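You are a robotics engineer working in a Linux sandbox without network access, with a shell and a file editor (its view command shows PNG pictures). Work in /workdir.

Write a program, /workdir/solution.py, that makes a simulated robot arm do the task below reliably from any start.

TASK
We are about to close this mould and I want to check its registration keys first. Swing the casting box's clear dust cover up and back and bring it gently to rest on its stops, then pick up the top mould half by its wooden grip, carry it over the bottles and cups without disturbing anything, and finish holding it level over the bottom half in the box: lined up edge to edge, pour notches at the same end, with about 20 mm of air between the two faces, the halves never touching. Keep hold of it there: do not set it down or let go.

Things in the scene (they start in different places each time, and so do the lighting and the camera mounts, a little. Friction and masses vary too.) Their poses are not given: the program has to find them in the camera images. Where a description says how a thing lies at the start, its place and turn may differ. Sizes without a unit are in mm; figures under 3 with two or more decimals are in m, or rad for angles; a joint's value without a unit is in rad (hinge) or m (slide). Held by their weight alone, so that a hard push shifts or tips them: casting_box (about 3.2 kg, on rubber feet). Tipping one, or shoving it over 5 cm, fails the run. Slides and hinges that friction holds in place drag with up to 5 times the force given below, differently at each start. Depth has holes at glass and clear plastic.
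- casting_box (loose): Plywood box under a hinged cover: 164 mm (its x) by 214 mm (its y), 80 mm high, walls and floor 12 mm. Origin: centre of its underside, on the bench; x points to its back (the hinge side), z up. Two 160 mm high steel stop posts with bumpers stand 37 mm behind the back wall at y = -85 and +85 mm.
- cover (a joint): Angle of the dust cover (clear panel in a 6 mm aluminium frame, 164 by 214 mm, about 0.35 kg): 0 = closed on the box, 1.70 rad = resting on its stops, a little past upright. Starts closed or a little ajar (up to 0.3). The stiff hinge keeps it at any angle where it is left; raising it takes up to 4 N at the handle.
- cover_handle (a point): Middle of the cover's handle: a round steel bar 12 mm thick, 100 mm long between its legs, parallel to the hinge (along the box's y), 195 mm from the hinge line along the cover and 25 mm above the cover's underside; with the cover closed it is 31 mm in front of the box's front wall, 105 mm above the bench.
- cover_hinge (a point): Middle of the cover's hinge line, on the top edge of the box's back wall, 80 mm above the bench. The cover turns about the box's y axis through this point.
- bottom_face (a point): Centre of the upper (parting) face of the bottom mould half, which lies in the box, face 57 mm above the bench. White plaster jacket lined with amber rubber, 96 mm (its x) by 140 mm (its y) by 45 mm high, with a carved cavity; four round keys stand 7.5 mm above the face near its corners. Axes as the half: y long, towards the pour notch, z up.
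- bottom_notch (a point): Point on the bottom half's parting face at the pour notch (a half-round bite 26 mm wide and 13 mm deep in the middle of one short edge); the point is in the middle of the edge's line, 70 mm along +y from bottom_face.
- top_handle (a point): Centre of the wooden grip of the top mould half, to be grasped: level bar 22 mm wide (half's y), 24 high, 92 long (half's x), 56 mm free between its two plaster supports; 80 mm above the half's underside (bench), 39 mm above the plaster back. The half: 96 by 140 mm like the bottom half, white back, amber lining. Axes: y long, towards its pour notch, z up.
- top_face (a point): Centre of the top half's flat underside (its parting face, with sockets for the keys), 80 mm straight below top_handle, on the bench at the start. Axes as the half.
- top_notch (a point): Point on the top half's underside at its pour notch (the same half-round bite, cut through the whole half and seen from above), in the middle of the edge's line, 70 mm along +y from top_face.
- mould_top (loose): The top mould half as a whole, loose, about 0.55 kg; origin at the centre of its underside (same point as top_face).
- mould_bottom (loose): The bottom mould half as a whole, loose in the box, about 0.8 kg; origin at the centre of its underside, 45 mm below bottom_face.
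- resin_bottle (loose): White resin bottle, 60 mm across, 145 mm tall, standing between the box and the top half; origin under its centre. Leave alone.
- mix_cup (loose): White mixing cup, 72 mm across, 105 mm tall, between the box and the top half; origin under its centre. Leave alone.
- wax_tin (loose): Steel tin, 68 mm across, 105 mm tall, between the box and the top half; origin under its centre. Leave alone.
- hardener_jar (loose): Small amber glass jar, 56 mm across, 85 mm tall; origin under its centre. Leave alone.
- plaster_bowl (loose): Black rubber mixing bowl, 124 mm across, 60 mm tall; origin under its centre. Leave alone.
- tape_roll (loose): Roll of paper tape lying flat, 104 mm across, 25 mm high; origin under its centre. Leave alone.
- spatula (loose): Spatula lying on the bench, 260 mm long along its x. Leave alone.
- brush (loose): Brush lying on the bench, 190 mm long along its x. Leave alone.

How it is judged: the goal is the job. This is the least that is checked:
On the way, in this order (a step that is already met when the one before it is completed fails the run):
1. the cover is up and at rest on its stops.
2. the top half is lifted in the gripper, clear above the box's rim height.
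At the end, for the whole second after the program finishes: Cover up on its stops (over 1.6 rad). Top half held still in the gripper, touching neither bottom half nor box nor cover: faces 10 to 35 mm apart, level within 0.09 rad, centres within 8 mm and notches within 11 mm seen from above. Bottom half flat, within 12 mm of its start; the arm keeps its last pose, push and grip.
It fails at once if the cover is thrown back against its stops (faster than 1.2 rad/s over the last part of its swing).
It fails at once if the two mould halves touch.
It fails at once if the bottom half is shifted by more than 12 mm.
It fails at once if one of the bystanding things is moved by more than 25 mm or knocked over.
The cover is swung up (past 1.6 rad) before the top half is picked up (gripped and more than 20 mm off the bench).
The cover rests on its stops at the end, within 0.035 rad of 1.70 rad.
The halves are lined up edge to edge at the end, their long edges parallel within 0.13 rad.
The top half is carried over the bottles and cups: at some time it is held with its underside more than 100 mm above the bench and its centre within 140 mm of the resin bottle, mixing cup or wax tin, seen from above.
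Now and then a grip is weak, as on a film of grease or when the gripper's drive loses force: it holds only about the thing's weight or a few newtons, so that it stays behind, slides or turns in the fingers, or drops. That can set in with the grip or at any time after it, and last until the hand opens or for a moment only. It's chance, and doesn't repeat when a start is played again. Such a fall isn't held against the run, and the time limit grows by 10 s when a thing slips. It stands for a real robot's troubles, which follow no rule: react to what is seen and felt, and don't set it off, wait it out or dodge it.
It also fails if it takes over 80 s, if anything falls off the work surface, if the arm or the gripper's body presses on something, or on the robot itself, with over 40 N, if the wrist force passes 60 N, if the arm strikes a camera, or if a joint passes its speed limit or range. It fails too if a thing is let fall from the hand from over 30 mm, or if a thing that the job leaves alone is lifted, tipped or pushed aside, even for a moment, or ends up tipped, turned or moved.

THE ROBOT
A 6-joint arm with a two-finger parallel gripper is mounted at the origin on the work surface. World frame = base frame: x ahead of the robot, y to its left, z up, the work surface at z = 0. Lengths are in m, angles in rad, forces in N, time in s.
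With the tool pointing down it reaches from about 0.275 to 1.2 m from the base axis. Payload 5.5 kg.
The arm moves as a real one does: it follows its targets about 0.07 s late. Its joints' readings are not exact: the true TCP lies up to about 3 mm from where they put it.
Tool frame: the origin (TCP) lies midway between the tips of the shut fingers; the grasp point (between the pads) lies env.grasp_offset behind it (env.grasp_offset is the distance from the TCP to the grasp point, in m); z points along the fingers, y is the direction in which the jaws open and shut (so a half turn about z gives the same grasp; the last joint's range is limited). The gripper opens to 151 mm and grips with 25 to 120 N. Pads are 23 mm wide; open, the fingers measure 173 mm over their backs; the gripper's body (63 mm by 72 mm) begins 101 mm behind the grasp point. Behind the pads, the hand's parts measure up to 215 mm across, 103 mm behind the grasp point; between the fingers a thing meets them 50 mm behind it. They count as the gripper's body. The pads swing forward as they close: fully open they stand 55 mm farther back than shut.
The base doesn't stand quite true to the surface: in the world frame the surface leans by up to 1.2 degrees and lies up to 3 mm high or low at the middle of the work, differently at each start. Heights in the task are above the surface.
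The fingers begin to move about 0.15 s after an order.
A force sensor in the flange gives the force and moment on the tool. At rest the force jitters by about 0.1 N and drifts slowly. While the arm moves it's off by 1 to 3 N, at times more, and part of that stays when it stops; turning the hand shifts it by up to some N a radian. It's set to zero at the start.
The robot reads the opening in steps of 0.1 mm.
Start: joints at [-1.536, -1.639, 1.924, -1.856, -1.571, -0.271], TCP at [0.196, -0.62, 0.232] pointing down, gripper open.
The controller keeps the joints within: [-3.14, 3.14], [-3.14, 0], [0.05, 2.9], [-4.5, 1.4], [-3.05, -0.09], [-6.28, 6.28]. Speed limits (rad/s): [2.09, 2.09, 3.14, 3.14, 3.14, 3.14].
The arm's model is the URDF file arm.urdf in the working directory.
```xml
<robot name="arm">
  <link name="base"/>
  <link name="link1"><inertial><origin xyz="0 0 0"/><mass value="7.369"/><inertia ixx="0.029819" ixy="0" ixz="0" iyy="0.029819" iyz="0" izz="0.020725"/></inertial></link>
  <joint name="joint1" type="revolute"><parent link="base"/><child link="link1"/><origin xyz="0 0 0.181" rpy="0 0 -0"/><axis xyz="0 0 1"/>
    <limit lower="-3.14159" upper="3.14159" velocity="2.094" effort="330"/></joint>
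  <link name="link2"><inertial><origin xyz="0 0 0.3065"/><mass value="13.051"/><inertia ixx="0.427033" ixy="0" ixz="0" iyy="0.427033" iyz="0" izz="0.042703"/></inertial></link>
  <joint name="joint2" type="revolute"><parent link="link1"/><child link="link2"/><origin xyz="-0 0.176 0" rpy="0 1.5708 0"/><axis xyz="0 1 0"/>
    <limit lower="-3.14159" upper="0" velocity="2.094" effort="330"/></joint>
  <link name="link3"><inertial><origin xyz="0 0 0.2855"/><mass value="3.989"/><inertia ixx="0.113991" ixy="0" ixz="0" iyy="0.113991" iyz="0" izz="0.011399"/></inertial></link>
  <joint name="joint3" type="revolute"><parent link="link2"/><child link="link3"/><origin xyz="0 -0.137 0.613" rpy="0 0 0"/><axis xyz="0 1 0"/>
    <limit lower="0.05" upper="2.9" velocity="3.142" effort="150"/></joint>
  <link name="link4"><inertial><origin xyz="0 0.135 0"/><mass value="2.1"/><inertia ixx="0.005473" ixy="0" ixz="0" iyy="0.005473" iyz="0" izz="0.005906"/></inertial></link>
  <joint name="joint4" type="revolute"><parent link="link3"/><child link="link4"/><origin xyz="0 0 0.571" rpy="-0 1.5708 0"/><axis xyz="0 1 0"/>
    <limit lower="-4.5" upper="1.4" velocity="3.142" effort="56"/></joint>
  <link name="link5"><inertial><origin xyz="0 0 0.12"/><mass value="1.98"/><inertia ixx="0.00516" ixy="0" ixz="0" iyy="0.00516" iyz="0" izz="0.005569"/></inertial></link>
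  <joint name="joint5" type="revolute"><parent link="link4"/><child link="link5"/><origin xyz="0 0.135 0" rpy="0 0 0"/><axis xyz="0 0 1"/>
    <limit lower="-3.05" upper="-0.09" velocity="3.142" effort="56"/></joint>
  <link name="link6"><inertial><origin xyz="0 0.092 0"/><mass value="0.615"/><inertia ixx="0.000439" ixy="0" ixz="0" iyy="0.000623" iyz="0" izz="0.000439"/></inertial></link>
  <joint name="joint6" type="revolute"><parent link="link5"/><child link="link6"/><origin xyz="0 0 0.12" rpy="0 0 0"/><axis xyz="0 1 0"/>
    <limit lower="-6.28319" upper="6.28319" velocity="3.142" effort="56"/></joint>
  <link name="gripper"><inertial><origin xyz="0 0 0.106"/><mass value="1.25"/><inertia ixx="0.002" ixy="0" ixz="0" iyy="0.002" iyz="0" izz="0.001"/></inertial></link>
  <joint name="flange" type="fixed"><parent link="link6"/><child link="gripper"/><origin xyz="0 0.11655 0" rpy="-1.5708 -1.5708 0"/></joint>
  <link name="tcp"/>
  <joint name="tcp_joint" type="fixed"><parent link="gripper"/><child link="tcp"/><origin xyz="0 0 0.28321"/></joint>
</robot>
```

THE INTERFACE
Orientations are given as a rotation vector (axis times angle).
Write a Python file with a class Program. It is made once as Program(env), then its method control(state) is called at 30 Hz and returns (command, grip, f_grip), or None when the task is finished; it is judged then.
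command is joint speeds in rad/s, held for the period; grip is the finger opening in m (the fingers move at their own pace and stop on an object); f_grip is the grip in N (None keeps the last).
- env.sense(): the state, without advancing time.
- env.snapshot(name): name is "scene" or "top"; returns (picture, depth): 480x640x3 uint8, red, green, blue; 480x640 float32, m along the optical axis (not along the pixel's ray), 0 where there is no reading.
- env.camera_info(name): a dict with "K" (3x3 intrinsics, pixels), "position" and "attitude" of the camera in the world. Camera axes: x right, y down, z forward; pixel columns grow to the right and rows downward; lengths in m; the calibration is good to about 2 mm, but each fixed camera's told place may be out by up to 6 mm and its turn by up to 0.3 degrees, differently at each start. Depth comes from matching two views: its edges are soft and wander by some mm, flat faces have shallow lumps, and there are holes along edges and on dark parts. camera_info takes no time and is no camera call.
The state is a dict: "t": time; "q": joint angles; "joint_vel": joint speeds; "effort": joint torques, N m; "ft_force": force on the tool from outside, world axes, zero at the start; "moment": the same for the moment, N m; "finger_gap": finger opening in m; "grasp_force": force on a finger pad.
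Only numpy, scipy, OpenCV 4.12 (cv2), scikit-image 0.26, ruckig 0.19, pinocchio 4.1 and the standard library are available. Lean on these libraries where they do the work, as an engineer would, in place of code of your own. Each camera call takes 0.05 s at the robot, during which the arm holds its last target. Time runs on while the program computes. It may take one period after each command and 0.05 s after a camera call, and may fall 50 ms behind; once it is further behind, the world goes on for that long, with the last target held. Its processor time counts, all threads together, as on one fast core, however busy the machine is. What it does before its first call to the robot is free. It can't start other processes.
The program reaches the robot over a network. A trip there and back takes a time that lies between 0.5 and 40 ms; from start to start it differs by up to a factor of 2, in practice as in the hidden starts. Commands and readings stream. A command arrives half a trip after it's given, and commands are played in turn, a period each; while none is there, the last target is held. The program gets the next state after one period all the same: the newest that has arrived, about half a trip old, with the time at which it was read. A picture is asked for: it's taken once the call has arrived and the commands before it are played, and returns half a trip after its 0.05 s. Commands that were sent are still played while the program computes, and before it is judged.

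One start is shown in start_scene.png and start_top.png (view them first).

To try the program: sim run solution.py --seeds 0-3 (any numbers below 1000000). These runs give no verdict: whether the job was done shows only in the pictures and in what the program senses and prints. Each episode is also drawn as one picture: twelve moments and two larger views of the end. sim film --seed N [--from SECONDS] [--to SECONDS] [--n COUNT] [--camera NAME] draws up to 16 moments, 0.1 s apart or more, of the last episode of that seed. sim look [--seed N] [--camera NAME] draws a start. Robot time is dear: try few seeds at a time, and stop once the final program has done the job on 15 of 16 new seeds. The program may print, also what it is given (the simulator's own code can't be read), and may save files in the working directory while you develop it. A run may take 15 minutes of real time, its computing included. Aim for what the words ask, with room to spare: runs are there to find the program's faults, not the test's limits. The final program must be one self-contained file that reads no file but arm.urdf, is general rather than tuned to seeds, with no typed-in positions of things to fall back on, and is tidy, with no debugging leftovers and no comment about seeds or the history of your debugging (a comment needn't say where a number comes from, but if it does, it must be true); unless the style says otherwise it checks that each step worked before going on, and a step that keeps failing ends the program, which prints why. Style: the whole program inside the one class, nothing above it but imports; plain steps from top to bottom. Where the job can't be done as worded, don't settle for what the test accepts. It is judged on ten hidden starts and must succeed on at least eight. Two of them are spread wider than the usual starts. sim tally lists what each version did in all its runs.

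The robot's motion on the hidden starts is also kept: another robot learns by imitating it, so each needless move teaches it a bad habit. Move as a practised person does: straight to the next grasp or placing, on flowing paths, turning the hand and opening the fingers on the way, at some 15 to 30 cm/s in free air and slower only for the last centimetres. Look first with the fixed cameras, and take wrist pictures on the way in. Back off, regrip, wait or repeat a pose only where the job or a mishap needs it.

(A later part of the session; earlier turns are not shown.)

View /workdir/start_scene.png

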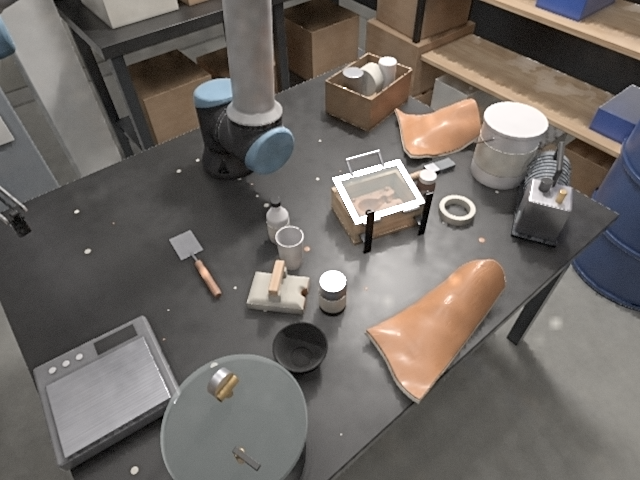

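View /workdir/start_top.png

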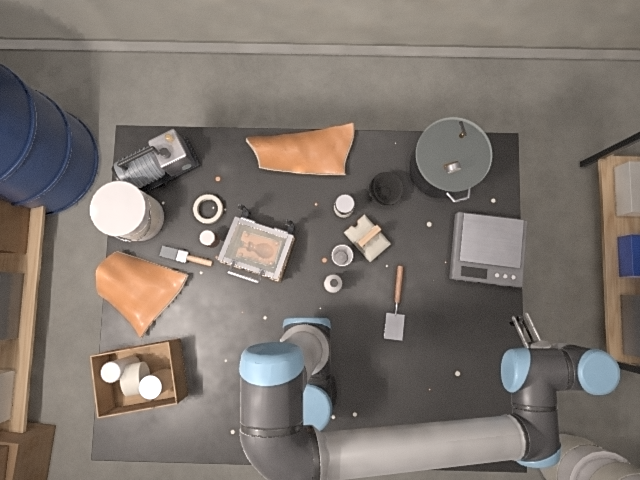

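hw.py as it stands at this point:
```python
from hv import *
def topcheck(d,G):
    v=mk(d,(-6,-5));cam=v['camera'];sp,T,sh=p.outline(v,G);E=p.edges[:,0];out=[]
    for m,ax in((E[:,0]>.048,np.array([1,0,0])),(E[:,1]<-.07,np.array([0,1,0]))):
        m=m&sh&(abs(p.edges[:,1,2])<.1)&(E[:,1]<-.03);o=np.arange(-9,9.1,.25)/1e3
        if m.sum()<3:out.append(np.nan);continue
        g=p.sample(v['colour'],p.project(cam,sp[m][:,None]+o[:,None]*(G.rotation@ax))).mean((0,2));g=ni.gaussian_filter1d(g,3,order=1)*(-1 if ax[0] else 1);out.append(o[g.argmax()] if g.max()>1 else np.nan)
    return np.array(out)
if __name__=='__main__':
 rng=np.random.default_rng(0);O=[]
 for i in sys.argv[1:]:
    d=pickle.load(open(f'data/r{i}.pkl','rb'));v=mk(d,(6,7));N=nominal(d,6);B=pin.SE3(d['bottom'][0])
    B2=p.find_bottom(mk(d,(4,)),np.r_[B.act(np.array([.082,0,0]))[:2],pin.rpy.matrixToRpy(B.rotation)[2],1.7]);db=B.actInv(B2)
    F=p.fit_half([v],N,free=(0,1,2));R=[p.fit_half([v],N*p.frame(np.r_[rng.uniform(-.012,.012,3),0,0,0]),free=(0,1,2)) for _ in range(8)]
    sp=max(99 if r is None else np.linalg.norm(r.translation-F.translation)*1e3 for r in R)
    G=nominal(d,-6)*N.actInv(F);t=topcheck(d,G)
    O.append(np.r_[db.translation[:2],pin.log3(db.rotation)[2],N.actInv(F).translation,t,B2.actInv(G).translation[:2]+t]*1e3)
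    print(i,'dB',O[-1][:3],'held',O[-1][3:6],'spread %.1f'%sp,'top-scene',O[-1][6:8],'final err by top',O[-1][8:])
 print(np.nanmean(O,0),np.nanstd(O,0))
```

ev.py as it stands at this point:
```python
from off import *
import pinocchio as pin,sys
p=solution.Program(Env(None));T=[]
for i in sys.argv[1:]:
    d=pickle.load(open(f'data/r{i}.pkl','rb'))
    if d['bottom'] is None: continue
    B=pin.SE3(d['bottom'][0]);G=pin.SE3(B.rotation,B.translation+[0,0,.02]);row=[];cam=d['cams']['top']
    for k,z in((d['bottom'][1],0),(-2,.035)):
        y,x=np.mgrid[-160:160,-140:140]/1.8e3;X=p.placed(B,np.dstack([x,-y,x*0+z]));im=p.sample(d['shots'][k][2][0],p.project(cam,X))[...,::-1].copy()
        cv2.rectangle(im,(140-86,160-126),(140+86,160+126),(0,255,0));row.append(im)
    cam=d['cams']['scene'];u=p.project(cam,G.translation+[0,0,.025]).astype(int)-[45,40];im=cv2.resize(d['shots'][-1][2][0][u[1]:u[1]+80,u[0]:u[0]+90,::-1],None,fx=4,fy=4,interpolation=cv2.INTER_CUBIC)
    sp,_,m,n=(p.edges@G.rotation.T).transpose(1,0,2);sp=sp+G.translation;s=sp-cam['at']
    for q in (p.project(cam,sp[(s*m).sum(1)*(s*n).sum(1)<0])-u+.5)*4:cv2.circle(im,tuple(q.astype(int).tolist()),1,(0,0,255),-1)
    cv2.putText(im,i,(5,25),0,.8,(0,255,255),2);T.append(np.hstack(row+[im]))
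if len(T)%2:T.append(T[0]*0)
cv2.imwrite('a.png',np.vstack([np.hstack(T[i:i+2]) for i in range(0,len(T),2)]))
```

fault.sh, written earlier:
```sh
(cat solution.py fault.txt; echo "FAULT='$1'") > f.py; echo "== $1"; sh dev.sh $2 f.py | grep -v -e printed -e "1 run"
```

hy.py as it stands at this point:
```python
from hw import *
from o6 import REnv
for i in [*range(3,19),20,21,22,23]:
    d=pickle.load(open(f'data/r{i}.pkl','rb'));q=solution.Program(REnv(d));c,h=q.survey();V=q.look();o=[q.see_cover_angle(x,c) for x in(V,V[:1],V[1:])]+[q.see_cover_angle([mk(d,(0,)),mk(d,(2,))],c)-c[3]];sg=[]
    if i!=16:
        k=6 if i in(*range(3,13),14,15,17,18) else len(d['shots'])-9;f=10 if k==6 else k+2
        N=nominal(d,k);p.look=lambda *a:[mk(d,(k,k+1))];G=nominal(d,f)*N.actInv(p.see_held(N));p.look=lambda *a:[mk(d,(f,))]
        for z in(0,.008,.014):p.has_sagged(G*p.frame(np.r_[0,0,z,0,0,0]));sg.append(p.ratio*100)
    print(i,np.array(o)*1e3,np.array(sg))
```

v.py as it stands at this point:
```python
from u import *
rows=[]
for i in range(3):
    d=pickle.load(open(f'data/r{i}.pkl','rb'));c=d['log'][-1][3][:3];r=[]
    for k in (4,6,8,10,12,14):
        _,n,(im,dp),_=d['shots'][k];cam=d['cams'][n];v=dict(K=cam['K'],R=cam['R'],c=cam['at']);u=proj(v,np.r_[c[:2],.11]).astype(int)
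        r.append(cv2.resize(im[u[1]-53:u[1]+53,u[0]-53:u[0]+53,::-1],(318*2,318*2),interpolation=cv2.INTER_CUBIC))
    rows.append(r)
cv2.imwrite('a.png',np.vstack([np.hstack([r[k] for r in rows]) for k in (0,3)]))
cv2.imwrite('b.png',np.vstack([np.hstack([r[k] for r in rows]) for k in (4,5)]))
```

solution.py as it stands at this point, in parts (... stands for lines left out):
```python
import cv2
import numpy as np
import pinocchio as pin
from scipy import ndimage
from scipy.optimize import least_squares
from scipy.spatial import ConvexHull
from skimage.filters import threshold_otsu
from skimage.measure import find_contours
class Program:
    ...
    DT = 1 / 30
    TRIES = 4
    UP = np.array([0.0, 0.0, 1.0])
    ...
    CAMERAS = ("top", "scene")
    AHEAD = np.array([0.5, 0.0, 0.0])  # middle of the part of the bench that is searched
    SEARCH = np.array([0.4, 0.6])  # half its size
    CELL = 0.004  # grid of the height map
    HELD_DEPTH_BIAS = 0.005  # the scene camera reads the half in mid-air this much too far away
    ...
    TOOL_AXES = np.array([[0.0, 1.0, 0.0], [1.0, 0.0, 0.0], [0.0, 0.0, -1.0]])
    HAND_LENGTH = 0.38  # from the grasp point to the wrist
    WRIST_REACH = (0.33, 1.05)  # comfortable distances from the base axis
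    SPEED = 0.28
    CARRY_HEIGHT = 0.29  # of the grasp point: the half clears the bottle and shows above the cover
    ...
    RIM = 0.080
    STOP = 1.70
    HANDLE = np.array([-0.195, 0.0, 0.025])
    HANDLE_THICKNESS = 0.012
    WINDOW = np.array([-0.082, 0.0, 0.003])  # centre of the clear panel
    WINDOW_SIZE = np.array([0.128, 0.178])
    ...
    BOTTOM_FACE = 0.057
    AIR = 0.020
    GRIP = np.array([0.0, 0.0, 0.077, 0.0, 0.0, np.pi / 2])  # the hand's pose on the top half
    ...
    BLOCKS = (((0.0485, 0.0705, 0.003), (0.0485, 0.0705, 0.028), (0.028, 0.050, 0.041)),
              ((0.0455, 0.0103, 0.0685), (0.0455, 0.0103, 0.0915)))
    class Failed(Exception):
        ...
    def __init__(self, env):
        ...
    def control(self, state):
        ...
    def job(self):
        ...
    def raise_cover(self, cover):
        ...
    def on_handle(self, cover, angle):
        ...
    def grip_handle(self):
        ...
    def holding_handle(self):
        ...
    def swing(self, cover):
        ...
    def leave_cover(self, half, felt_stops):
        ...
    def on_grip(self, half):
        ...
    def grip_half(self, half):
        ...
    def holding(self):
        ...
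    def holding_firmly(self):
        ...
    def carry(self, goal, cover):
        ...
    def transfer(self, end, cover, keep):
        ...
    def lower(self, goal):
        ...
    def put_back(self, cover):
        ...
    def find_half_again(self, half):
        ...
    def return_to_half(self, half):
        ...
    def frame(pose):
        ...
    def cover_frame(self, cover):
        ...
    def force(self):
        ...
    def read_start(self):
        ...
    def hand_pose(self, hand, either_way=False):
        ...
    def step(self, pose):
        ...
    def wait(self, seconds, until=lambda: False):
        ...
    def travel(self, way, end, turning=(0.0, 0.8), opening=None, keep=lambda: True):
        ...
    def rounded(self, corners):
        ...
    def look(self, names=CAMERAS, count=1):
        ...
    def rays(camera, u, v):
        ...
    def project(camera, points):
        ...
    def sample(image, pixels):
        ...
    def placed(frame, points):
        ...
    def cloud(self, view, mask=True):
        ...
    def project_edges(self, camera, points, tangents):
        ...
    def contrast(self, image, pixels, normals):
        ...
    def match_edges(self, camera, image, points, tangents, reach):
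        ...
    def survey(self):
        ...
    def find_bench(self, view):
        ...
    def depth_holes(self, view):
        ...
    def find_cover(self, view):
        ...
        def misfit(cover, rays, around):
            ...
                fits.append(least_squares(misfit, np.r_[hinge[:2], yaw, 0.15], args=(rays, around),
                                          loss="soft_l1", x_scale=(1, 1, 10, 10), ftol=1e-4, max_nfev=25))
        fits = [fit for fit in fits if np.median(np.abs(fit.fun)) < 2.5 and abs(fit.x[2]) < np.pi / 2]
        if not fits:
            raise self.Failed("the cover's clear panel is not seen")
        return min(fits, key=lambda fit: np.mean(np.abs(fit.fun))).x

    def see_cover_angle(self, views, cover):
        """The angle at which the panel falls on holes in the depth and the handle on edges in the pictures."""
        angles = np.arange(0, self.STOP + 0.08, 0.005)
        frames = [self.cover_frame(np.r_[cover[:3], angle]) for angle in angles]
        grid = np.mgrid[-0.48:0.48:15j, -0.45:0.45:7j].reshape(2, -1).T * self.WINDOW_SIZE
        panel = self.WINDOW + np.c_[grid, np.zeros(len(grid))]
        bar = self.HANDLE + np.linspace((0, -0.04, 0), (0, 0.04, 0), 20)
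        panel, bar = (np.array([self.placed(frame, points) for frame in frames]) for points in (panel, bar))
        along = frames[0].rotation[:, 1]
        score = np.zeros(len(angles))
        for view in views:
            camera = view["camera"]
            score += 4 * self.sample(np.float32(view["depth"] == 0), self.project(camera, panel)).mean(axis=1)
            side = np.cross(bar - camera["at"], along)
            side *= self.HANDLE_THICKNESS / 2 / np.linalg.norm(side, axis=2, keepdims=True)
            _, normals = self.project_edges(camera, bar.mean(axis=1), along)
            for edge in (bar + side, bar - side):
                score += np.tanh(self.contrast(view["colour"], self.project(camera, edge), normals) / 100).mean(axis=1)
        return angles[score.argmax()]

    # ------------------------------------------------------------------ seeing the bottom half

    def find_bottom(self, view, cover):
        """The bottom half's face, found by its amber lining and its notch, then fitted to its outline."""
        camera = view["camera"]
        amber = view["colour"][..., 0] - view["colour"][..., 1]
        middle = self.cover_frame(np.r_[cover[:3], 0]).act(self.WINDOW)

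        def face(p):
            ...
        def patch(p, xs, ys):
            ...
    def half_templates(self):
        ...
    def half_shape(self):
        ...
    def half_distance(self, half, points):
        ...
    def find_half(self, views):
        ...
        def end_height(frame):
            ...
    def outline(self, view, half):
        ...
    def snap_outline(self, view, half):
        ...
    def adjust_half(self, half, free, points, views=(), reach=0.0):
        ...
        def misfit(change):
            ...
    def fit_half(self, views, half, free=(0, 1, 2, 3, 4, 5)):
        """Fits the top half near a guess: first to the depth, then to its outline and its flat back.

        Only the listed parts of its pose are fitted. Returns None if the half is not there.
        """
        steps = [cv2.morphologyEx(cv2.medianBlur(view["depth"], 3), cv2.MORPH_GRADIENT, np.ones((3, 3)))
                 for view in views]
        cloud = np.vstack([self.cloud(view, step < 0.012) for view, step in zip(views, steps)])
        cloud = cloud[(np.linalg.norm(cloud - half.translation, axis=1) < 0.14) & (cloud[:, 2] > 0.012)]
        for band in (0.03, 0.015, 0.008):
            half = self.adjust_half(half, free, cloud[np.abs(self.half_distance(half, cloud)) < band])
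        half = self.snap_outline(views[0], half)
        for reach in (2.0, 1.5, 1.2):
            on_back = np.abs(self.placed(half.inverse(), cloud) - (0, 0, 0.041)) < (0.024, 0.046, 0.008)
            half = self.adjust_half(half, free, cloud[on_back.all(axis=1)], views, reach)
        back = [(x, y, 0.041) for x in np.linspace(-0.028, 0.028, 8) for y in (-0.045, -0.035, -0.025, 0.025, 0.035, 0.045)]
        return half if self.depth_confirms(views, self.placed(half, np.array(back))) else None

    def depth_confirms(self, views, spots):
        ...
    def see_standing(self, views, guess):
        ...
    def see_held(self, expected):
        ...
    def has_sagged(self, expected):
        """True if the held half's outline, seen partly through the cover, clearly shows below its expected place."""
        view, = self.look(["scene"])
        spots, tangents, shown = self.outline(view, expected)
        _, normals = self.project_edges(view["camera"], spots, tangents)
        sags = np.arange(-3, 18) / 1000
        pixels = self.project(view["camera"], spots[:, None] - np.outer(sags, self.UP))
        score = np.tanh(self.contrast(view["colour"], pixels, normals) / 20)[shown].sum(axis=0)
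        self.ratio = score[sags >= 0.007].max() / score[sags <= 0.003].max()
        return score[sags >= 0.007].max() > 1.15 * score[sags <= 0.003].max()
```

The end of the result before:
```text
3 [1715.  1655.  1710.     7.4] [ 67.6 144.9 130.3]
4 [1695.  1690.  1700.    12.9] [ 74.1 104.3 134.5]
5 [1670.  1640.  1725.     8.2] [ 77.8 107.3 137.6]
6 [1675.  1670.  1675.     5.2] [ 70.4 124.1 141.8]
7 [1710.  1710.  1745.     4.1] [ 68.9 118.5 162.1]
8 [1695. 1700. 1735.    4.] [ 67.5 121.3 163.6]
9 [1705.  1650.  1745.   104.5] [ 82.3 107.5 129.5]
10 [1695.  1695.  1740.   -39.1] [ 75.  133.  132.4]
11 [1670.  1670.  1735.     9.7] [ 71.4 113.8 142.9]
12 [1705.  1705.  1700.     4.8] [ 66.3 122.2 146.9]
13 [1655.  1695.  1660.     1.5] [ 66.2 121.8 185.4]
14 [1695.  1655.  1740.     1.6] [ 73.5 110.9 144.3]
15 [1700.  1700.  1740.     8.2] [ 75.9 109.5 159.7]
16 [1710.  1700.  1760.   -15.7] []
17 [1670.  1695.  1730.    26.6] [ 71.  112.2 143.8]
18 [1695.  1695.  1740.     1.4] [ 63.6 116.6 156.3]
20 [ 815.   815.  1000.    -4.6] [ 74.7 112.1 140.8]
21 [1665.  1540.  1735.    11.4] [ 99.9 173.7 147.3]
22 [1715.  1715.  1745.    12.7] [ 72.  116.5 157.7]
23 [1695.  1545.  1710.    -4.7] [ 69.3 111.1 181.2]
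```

```bash
cd /workdir; python - <<'E'
s=open('solution.py').read()
def rep(a,b,new):
    global s
    i=s.index(a);j=s.index(b,i) if b else len(s);s=s[:i]+new+s[j:]
rep("    def see_cover_angle","    # ------------------------------------------------------------------ seeing the bottom",'''    def see_cover_angle(self, views, cover):
        """The angle at which the panel falls on holes in the depth, and the handle and front edge on stripes."""
        angles = np.arange(0, self.STOP + 0.08, 0.005)
        frames = [self.cover_frame(np.r_[cover[:3], angle]) for angle in angles]
        grid = np.mgrid[-0.48:0.48:15j, -0.45:0.45:7j].reshape(2, -1).T * self.WINDOW_SIZE
        panel = self.WINDOW + np.c_[grid, np.zeros(len(grid))]
        bar = self.HANDLE + np.linspace((0, -0.04, 0), (0, 0.04, 0), 20)
        front = np.linspace((-0.164, -0.1, 0.003), (-0.164, 0.1, 0.003), 40)
        panel, bar, front = (np.array([self.placed(frame, part) for frame in frames]) for part in (panel, bar, front))
        score = np.zeros(len(angles))
        for view in views:
            camera = view["camera"]
            score += 2 * self.sample(np.float32(view["depth"] == 0), self.project(camera, panel)).mean(axis=1)
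            for line, width in ((bar, self.HANDLE_THICKNESS), (front, 0.006)):
                side = np.cross(line - camera["at"], frames[0].rotation[:, 1])
                side *= width / np.linalg.norm(side, axis=2, keepdims=True)
                left, *middle, right = (self.sample(view["colour"], self.project(camera, line + share * side))
                                        for share in (-0.8, -0.3, 0, 0.3, 0.8))
                stripe = np.linalg.norm(np.mean(middle, axis=0) - (left, right), axis=3).min(axis=0)
                score += np.tanh(stripe / 150).mean(axis=1)
        return angles[score.argmax()]

''')
s=s.replace("> 1.15 * score","> 1.1 * score")
open('solution.py','w').write(s)
E
export OMP_NUM_THREADS=1 OPENBLAS_NUM_THREADS=1; python hy.py | cut -d']' -f1
```

```text
3 [1695.  1695.  1695.    22.4
4 [1690.  1690.  1725.    27.9
5 [1700.  1690.  1730.    28.2
6 [1680.  1690.  1675.    20.2
7 [1705.  1705.  1710.    24.1
8 [1705. 1700. 1675.   19.
9 [1700.  1690.  1700.    24.5
10 [1695.  1700.  1690.    25.9
11 [1695.  1690.  1735.    29.7
12 [1690.  1690.  1675.     9.8
13 [1695.  1695.  1660.    26.5
14 [1700.  1695.  1740.    16.6
15 [1700.  1700.  1740.    13.2
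16 [1700.  1695.  1730.     4.3
17 [1690.  1690.  1670.    51.6
18 [1695.  1700.  1740.    31.4
20 [825.  825.  980.   15.4
21 [1700.  1700.  1750.    16.4
22 [1705.  1705.  1755.    22.7
23 [1700.  1700.  1690.    25.3
```

```bash
cd /workdir; python - <<'E'
s=open('solution.py').read()
def rep(a,b,new):
    global s
    i=s.index(a);j=s.index(b,i) if b else len(s);s=s[:i]+new+s[j:]
rep("        score = np.zeros(len(angles))","        return angles[score",'''        score = sum(3 * self.sample(np.float32(view["depth"] == 0), self.project(view["camera"], panel)).mean(axis=1)
                    for view in views)
        camera, picture = views[0]["camera"], views[0]["colour"]
        for line, width in ((bar, self.HANDLE_THICKNESS), (front, 0.006)):
            side = np.cross(line - camera["at"], frames[0].rotation[:, 1])
            side *= width / np.linalg.norm(side, axis=2, keepdims=True)
            left, *middle, right = (self.sample(picture, self.project(camera, line + share * side))
                                    for share in (-0.8, -0.3, 0, 0.3, 0.8))
            stripe = np.linalg.norm(np.mean(middle, axis=0) - (left, right), axis=3).min(axis=0)
            score += np.tanh(stripe / 150).mean(axis=1)
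''')
s=s.replace('''"""The angle at which the panel falls on holes in the depth, and the handle and front edge on stripes."""''','''"""The angle that puts the panel on depth holes, and the handle and front edge on stripes in the top view."""''')
open('solution.py','w').write(s)
E
sed -i 's/c,h=q.survey();/c,h=q.survey();c[0]+=.012*(i==20);/' hy.py
export OMP_NUM_THREADS=1 OPENBLAS_NUM_THREADS=1; python hy.py | cut -d']' -f1; sed -i '/self.ratio = /d' solution.py; awk 'length>120{print FILENAME":"NR": "length}' solution.py; sed -n 60,265p solution.py
```

```text
3 [1695.  1695.  1700.     2.4
4 [1695.  1690.  1745.    22.9
5 [1695.  1690.  1730.    13.2
6 [1690.  1690.  1750.     5.2
7 [1705.  1705.  1710.    -5.9
8 [1700. 1700. 1675.    9.
9 [1720.  1690.  1750.     4.5
10 [1700.  1700.  1695.   -34.1
11 [1695.  1690.  1735.     4.7
12 [1690.  1690.  1675.     4.8
13 [1695.  1690.  1660.    11.5
14 [1700.  1695.  1740.    11.6
15 [1700.  1695.  1740.    13.2
16 [1725.  1695.  1760.     9.3
17 [1690.  1685.  1735.   -23.4
18 [1700.  1695.  1745.    31.4
20 [695.  695.  665.   -4.6
21 [1700.  1700.  1750.    11.4
22 [1705.  1700.  1755.     7.7
23 [1700.  1700.  1720.    25.3
solution.py:656: 124
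        self.templates = self.half_templates()
        self.faces, self.edges = self.half_shape()
        self.env = env
        self.tool = pin.SE3(self.TOOL_AXES, -env.grasp_offset * self.UP)
        self.steps = self.job()

    def control(self, state):
        self.state = state
        try:
            return next(self.steps, None)
        except self.Failed as why:
            print("Stopped:", why)
            return None

    # ------------------------------------------------------------------ the job

    def job(self):
        # 1. Find the bench, the box and the top half.
        cover, half = self.survey()
        self.read_start()

        # 2. Swing the cover onto its stops and go on to the top half, which clears the view of the box.
        for _ in range(self.TRIES):
            felt_stops = yield from self.raise_cover(cover)
            at_grip = yield from self.leave_cover(half, felt_stops)
            views = self.look()
            cover[3] = self.see_cover_angle(views, cover)
            if cover[3] > self.STOP - (0.028 if felt_stops else 0.008):
                break
            print(f"The cover stands at {cover[3]:.2f} rad, short of its stops.")
        else:
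            raise self.Failed("the cover could not be brought to its stops")
        bottom = self.find_bottom(views[0], cover)
        goal = pin.SE3(bottom.rotation, bottom.translation + self.AIR * self.UP)

        # 3. Grip the top half, carry it over the bottles and lower it over the bottom half.
        for _ in range(self.TRIES):
            if (at_grip and (yield from self.grip_half(half)) and (yield from self.carry(goal, cover))
                    and (yield from self.lower(goal))):
                print(f"Done: the cover is up at {cover[3]:.2f} rad and the top half is held over the bottom half.")
                return
            print("The top half is not held firmly: taking it again.")
            if self.holding():
                yield from self.put_back(cover)
            half = yield from self.find_half_again(half)
            at_grip = yield from self.return_to_half(half)
        raise self.Failed("the top half could not be held firmly")

    def raise_cover(self, cover):
        """Takes the handle, swings the cover and lets go. True if the stops were felt."""
        grasp = self.hand_pose(self.on_handle(cover, cover[3]), either_way=True)
        above = grasp[:3] + max(0.08, 0.23 - grasp[2]) * self.frame(grasp).rotation[:, 2]
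        way = [np.r_[self.pose[:2], self.CARRY_HEIGHT]] if self.pose[2] < 0.2 else []
        self.gap, self.squeeze = 0.036, 30.0
        felt_stops = ((yield from self.travel(way + [above], grasp))
                      and (yield from self.grip_handle()) and (yield from self.swing(cover)))
        self.gap = 0.036
        yield from self.wait(1.0, lambda: self.state["finger_gap"] > 0.02 and self.state["grasp_force"] < 1)
        return felt_stops

    def on_handle(self, cover, angle):
        """The hand on the handle. It leans about half as far as the cover: the round bar turns in the pads."""
        bar, shut, raised = (self.cover_frame(np.r_[cover[:3], a]).act(self.HANDLE) for a in (angle, 0, self.STOP))
        first = max(-0.15, (self.WRIST_REACH[0] - np.hypot(*shut[:2])) / self.HAND_LENGTH)
        last = min(0.8, (self.WRIST_REACH[1] - np.hypot(*raised[:2])) / self.HAND_LENGTH)
        return self.frame(np.r_[bar, 0, first + (last - first) * angle / self.STOP, cover[2]])

    def grip_handle(self):
        """Closes softly, and centres the hand on the bar when one pad meets it first."""
        jaws = self.frame(self.pose).rotation[:, 0]
        free, shift = [], None
        for tick in range(60):
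            if tick < 7:  # the fingers have not begun to move yet
                free.append(self.force())
                self.no_load = np.mean(free[-3:], axis=0)
            push = (self.force() - self.no_load) @ jaws
            if shift is None and tick >= 7 and abs(push) > 2:
                shift = np.sign(push) * max(0, self.state["finger_gap"] - self.HANDLE_THICKNESS) / 2
            move = 0.0
            if shift:
                move = np.clip(shift, -0.04 * self.DT, 0.04 * self.DT)
                shift -= move
            self.gap = max(0.0, self.gap - 0.045 * self.DT)
            yield self.step(self.pose + np.r_[move * jaws, 0, 0, 0])
            if self.gap == 0 and (self.state["grasp_force"] > 20 or self.state["finger_gap"] < 0.005):
                break
        return self.holding_handle()

    def holding_handle(self):
        return 0.006 < self.state["finger_gap"] < self.HANDLE_THICKNESS + 0.002

    def swing(self, cover):
        """Follows the handle's arc, giving way across it, until the push rises at the stops."""
        angle, rate, drag = cover[3], 0.0, []
        give = self.pose[:3] - self.on_handle(cover, angle).translation
        while angle < self.STOP + 0.15 and self.holding_handle():
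            rate = min(rate + 2 * self.DT, 0.85, 0.08 + 3 * max(0, self.STOP - angle))
            angle += rate * self.DT
            axes = self.cover_frame(np.r_[cover[:3], angle]).rotation
            along = np.cross(axes[:, 1], axes @ self.HANDLE) / np.linalg.norm(self.HANDLE)
            force = self.force() - self.no_load
            drag.append(-force @ along)
            if angle > self.STOP - 0.05 and len(drag) > 12 and drag[-1] > np.median(drag[-14:-4]) + 2.5:
                return True
            across = force + drag[-1] * along
            if drag[-1] > 35 or np.linalg.norm(across) > 25:
                break
            give += 0.0006 * self.DT * across * max(0, 1 - 2 / (np.linalg.norm(across) + 1e-9))
            hand = self.hand_pose(self.on_handle(cover, angle), either_way=True)
            yield self.step(hand + np.r_[give, 0, 0, 0])
        return False

    def leave_cover(self, half, felt_stops):
        """Draws off the handle and goes to the top half's grip, or only stands aside if the swing failed."""
        clear = self.pose[:3] + 0.04 * (self.frame(self.pose).rotation[:, 2] + self.UP)
        clear[2] = max(clear[2], 0.25)
        if felt_stops:
            grasp = self.on_grip(half)
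            return (yield from self.travel([clear, grasp[:3] + 0.18 * self.UP], grasp, (0.1, 0.8), opening=0.056))
        aside = np.r_[half.translation[:2], self.CARRY_HEIGHT, 0, 0, self.pose[5]]
        yield from self.travel([clear], aside, (0.2, 1))
        return False

    def on_grip(self, half):
        return self.hand_pose(half * self.frame(self.GRIP), either_way=True)

    def grip_half(self, half):
        self.picked_at, self.in_hand = self.pose, self.frame(self.pose).actInv(half)
        self.gap, self.squeeze = 0.0, 70.0
        yield from self.wait(0.8, lambda: self.state["grasp_force"] > 50)
        return self.holding_firmly()

    def holding(self):
        return 0.015 < self.state["finger_gap"] < 0.027

    def holding_firmly(self):
        return self.holding() and self.state["grasp_force"] > 20

    def carry(self, goal, cover):
        over = self.hand_pose(goal * self.in_hand.inverse())
        over[2] = self.CARRY_HEIGHT
        return (yield from self.transfer(over, cover, self.holding_firmly))

    def transfer(self, end, cover, keep):
        """Lifts the half straight up and crosses the bottles while turning it, keeping clear of the raised cover."""
        way = [np.r_[pose[:2], self.CARRY_HEIGHT] for pose in (self.pose, end)]
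        middle = self.cover_frame(np.r_[cover[:3], 0]).act(self.WINDOW)
        box = self.frame(np.r_[middle[:2], self.CARRY_HEIGHT, 0, 0, cover[2]])
        near, far = sorted((box.actInv(point) for point in way), key=np.linalg.norm)
        if far[0] > 0.02 and np.linalg.norm(near) < 0.2:
            way.insert(1, box.act(np.array([0, np.copysign(0.2, far[1]), 0])))
        length = np.linalg.norm(np.diff(self.rounded([self.pose[:3], *way, end[:3]]), axis=0), axis=1).sum()
        rising, sinking = (max(0.0, self.CARRY_HEIGHT - 0.07 - pose[2]) / length for pose in (self.pose, end))
        return (yield from self.travel(way, end, (rising, 0.97 - sinking), keep=keep))

    def lower(self, goal):
        """Sees how the half sits in the fingers, lowers it to the goal and checks that it has not slid."""
        yield from self.wait(0.1)
        hand = self.frame(self.pose)
        expected = hand * self.in_hand
        seen = self.see_held(expected)
        if seen is None or seen.translation[2] < expected.translation[2] - 0.012 or seen.rotation[2, 2] < np.cos(0.3):
            return False
        place = self.hand_pose(goal * seen.inverse() * hand)
        if not (yield from self.travel([place[:3] + 0.06 * self.UP], place, (0, 0.6), keep=self.holding_firmly)):
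            return False
        yield from self.wait(0.1)
        return self.holding_firmly() and not self.has_sagged(goal)

    def put_back(self, cover):
        """Returns the half to where it stood, feeling for the bench since it may hang lower than it did."""
        above = self.picked_at + np.r_[0.03 * self.UP, 0, 0, 0]
        if np.linalg.norm(self.pose[:2] - above[:2]) > 0.01:
            yield from self.transfer(above, cover, self.holding)
        elif self.pose[2] > above[2]:
            yield from self.travel([], above, (0, 0.3), keep=self.holding)
        yield from self.wait(0.1)
        seen = self.fit_half(self.look(["scene"]), self.frame(self.pose) * self.in_hand, free=(0, 1, 2, 4))
        if seen is not None and self.holding():
            air = seen.translation[2] - (self.frame(self.picked_at) * self.in_hand).translation[2]
            air -= 0.005 + 0.05 * abs(seen.rotation[2, 0])
            if air > 0:
                yield from self.travel([], self.pose - np.r_[air * self.UP, 0, 0, 0], keep=self.holding)
        load = []
        while self.holding() and self.pose[2] > self.picked_at[2]:
            load.append(self.force()[2])
            if load[-1] > min(np.median(load) + 4, 8):
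                break
            yield self.step(self.pose - np.r_[0.008 * self.DT * self.UP, 0, 0, 0])

    def find_half_again(self, half):
        """Looks where the half was; if it is not there, takes the arm out of the view and searches the bench."""
        self.gap = 0.056
        yield from self.wait(1.0, lambda: self.state["finger_gap"] > 0.05)
        seen = self.see_standing(self.look(["scene", "top"]), half)
        if seen is not None and np.linalg.norm(pin.log3(half.actInv(seen).rotation)) < 0.5:
            return seen
        bearing = np.arctan2(self.pose[1], self.pose[0]) - 0.8
        aside = np.r_[0.45 * np.cos(bearing), 0.45 * np.sin(bearing), 0.33, 0, 0, self.pose[5]]
        yield from self.travel([np.r_[self.pose[:2], aside[2]]], aside)
        return self.find_half(self.look(count=2))

    def return_to_half(self, half):
        grasp = self.on_grip(half)
        if np.linalg.norm(grasp[:2] - self.pose[:2]) < 0.012 and np.abs(grasp - self.pose)[3:].max() < 0.2:
            return (yield from self.travel([], grasp, (0, 1)))
```

```bash
cd /workdir; python - <<'E'
s=open('solution.py').read()
s=s.replace("else 0.008):","else 0.014):")
s=s.replace("back = [(x, y, 0.041) for x in np.linspace(-0.028, 0.028, 8) for y in (-0.045, -0.035, -0.025, 0.025, 0.035, 0.045)]","back = np.array([(x, y, 41) for x in range(-28, 29, 8) for y in (-45, -35, -25, 25, 35, 45)]) / 1000").replace("np.array(back))","back)")
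open('solution.py','w').write(s)
E
sh fault.sh A 24; sh fault.sh D 16; sh fault.sh F 25; cat > fin.py <<'E'
from hw import *
for i in sys.argv[1:]:
  try:
    d=pickle.load(open(f'data/r{i}.pkl','rb'));B=pin.SE3(d['bottom'][0]);print(i,topcheck(d,pin.SE3(B.rotation,B.translation+[0,0,.02]))*1e3)
  except Exception as e:print(i,e)
E
python fin.py 13 20 21 22 23 24 16 25; rm a.png; python ev.py 13 20 21 22 23 24 16 25
```

View /workdir/a.png

```text
== A
seed 24: ran (26.66 s, 0.23 s of it while the program computed)
  peaks (forces smoothed over 0.04 s; joint_speed as a share of its limit): {'wrist_N': 18.81, 'joint_speed': 0.62}
    fit 0.0 {} [-0.5, -0.7, -0.8, 4.6, 18.7, 61.5]
    The cover stands at 0.67 rad, short of its stops.
    bottom [-81.6, 0.9, -41.3]
    fit 22.6 {'free': (0, 1, 2, 4)} [-6.8, 5.5, 1.0, 0.0, 14.3, 0.0]
    fit 22.6 {'free': (0, 1, 2)} [-6.5, 5.4, 1.0, 0.0, -0.0, 0.0]
    sag False
    Done: the cover is up at 1.70 rad and the top half is held over the bottom half.
seed 24 drawn, picture: /workdir/pics/film_47_24.png
== D
seed 16: ran (26.52 s, 0.34 s of it while the program computed)
  peaks (forces smoothed over 0.04 s; joint_speed as a share of its limit): {'wrist_N': 16.23, 'joint_speed': 0.47}
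    fit 0.0 {} [-0.3, 0.0, -1.3, -5.1, 4.7, 47.0]
    bottom [-83.7, -5.7, 32.2]
    The top half is not held firmly: taking it again.
    fit 16.4 {'free': (0, 1, 2, 4)} [0.6, 0.6, -1.2, 0.0, 2.3, 0.0]
    fit 18.2 {} [0.0, 0.6, -0.5, 4.7, 4.2, -5.5]
    fit 22.5 {'free': (0, 1, 2, 4)} [2.4, -3.5, -0.7, 0.0, 8.1, 0.0]
    fit 22.5 {'free': (0, 1, 2)} [2.6, -3.3, -0.7, 0.0, -0.0, 0.0]
    sag False
    Done: the cover is up at 1.73 rad and the top half is held over the bottom half.
seed 16 drawn, picture: /workdir/pics/film_48_16.png
== F
seed 25: ran (18.08 s, 0.44 s of it while the program computed)
  peaks (forces smoothed over 0.04 s; joint_speed as a share of its limit): {'wrist_N': 16.45, 'joint_speed': 0.39}
    fit 0.0 {} [1.7, -0.9, -0.7, -15.3, -0.6, -0.3]
    bottom [-83.7, -0.4, 20.7]
    The top half is not held firmly: taking it again.
    fit 14.2 {} None
    fit 16.4 {} None
    Stopped: the top half is not seen standing with its grip up
seed 25 drawn, picture: /workdir/pics/film_49_25.png
13 [1.5 nan]
20 [-0.5 -1.8]
21 [-1.8  0.5]
22 [ 0. -1.]
23 [-0.5  0. ]
24 [ 0.8 -0.2]
16 [-2. -1.]
25 [nan nan]
```

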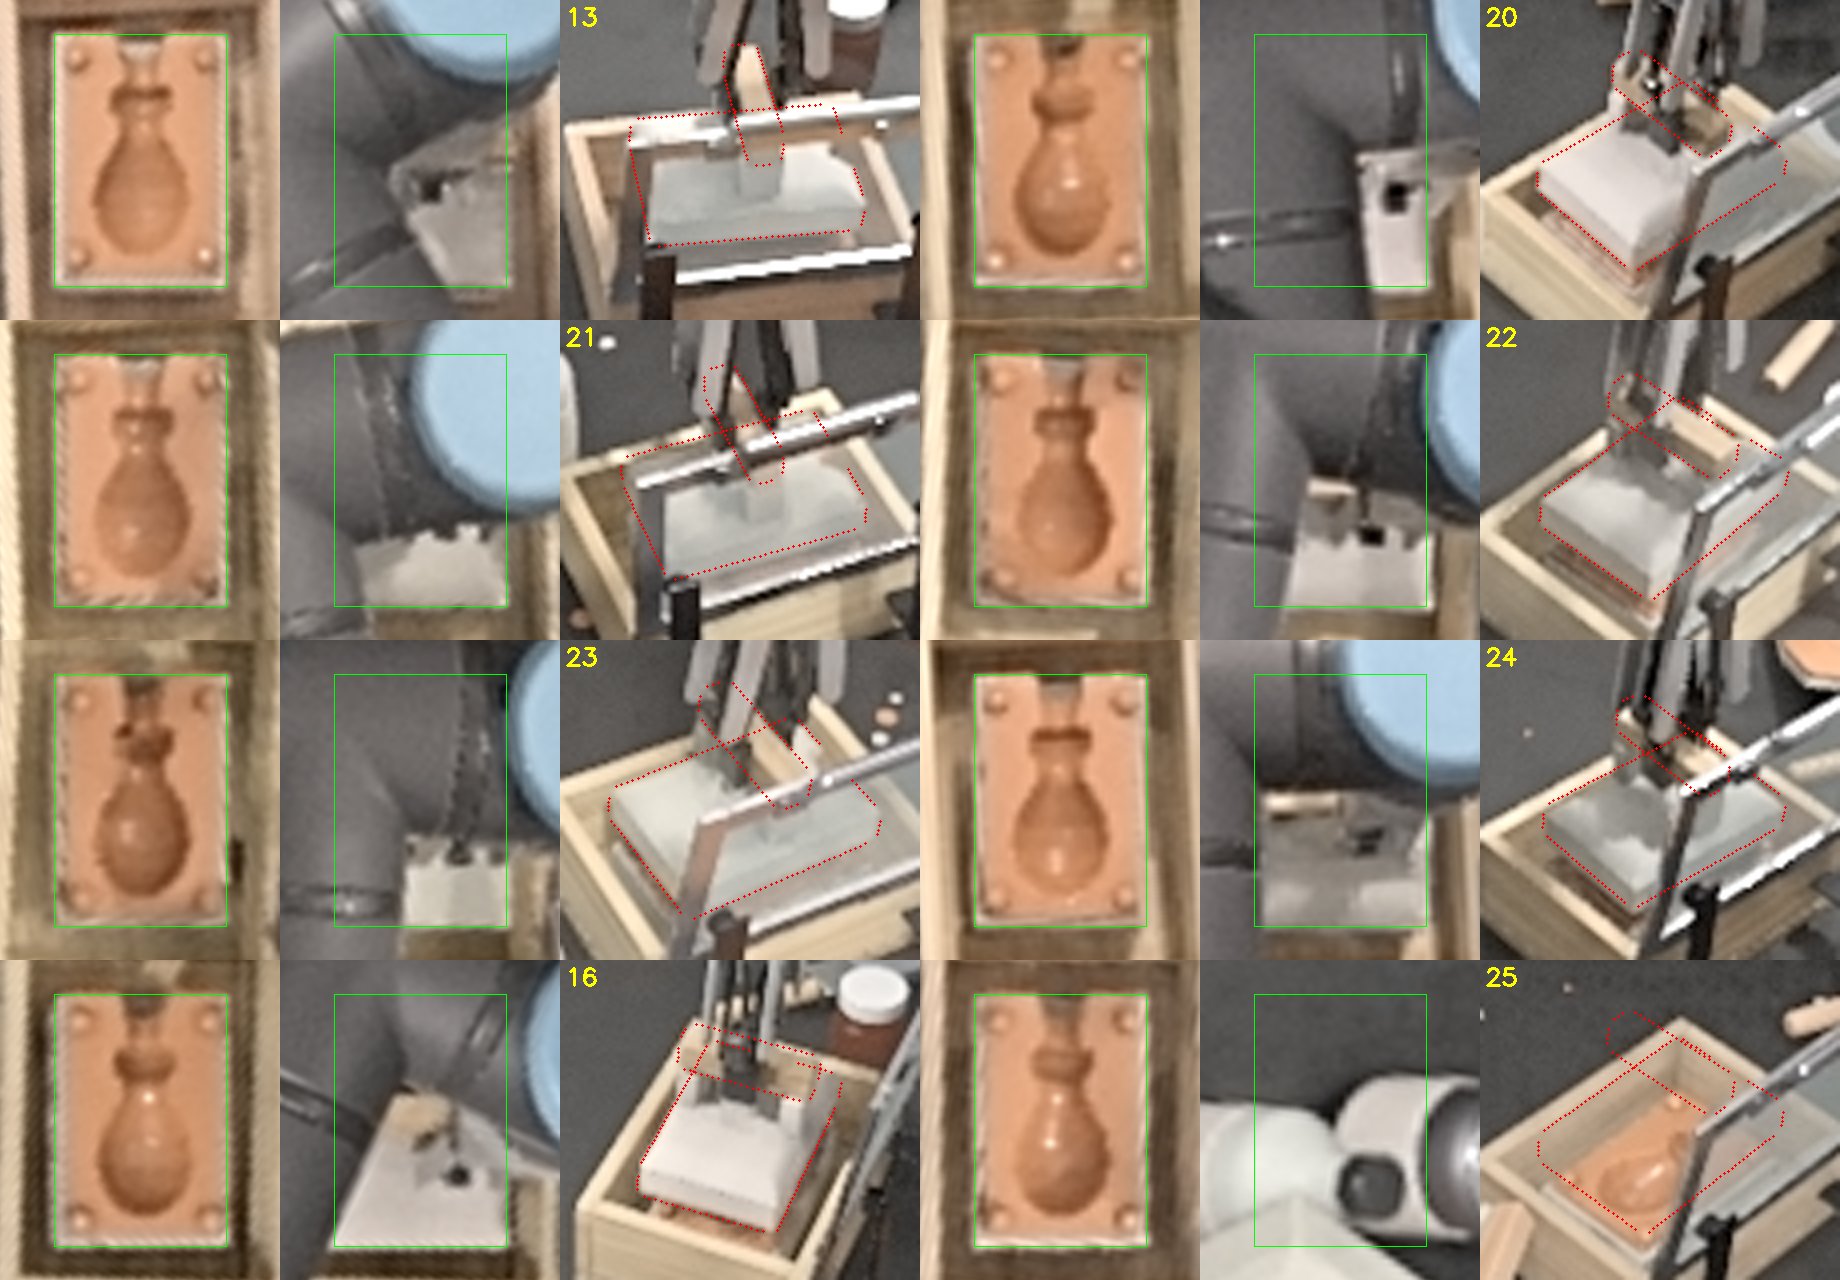

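View /workdir/pics/film_49_25.png

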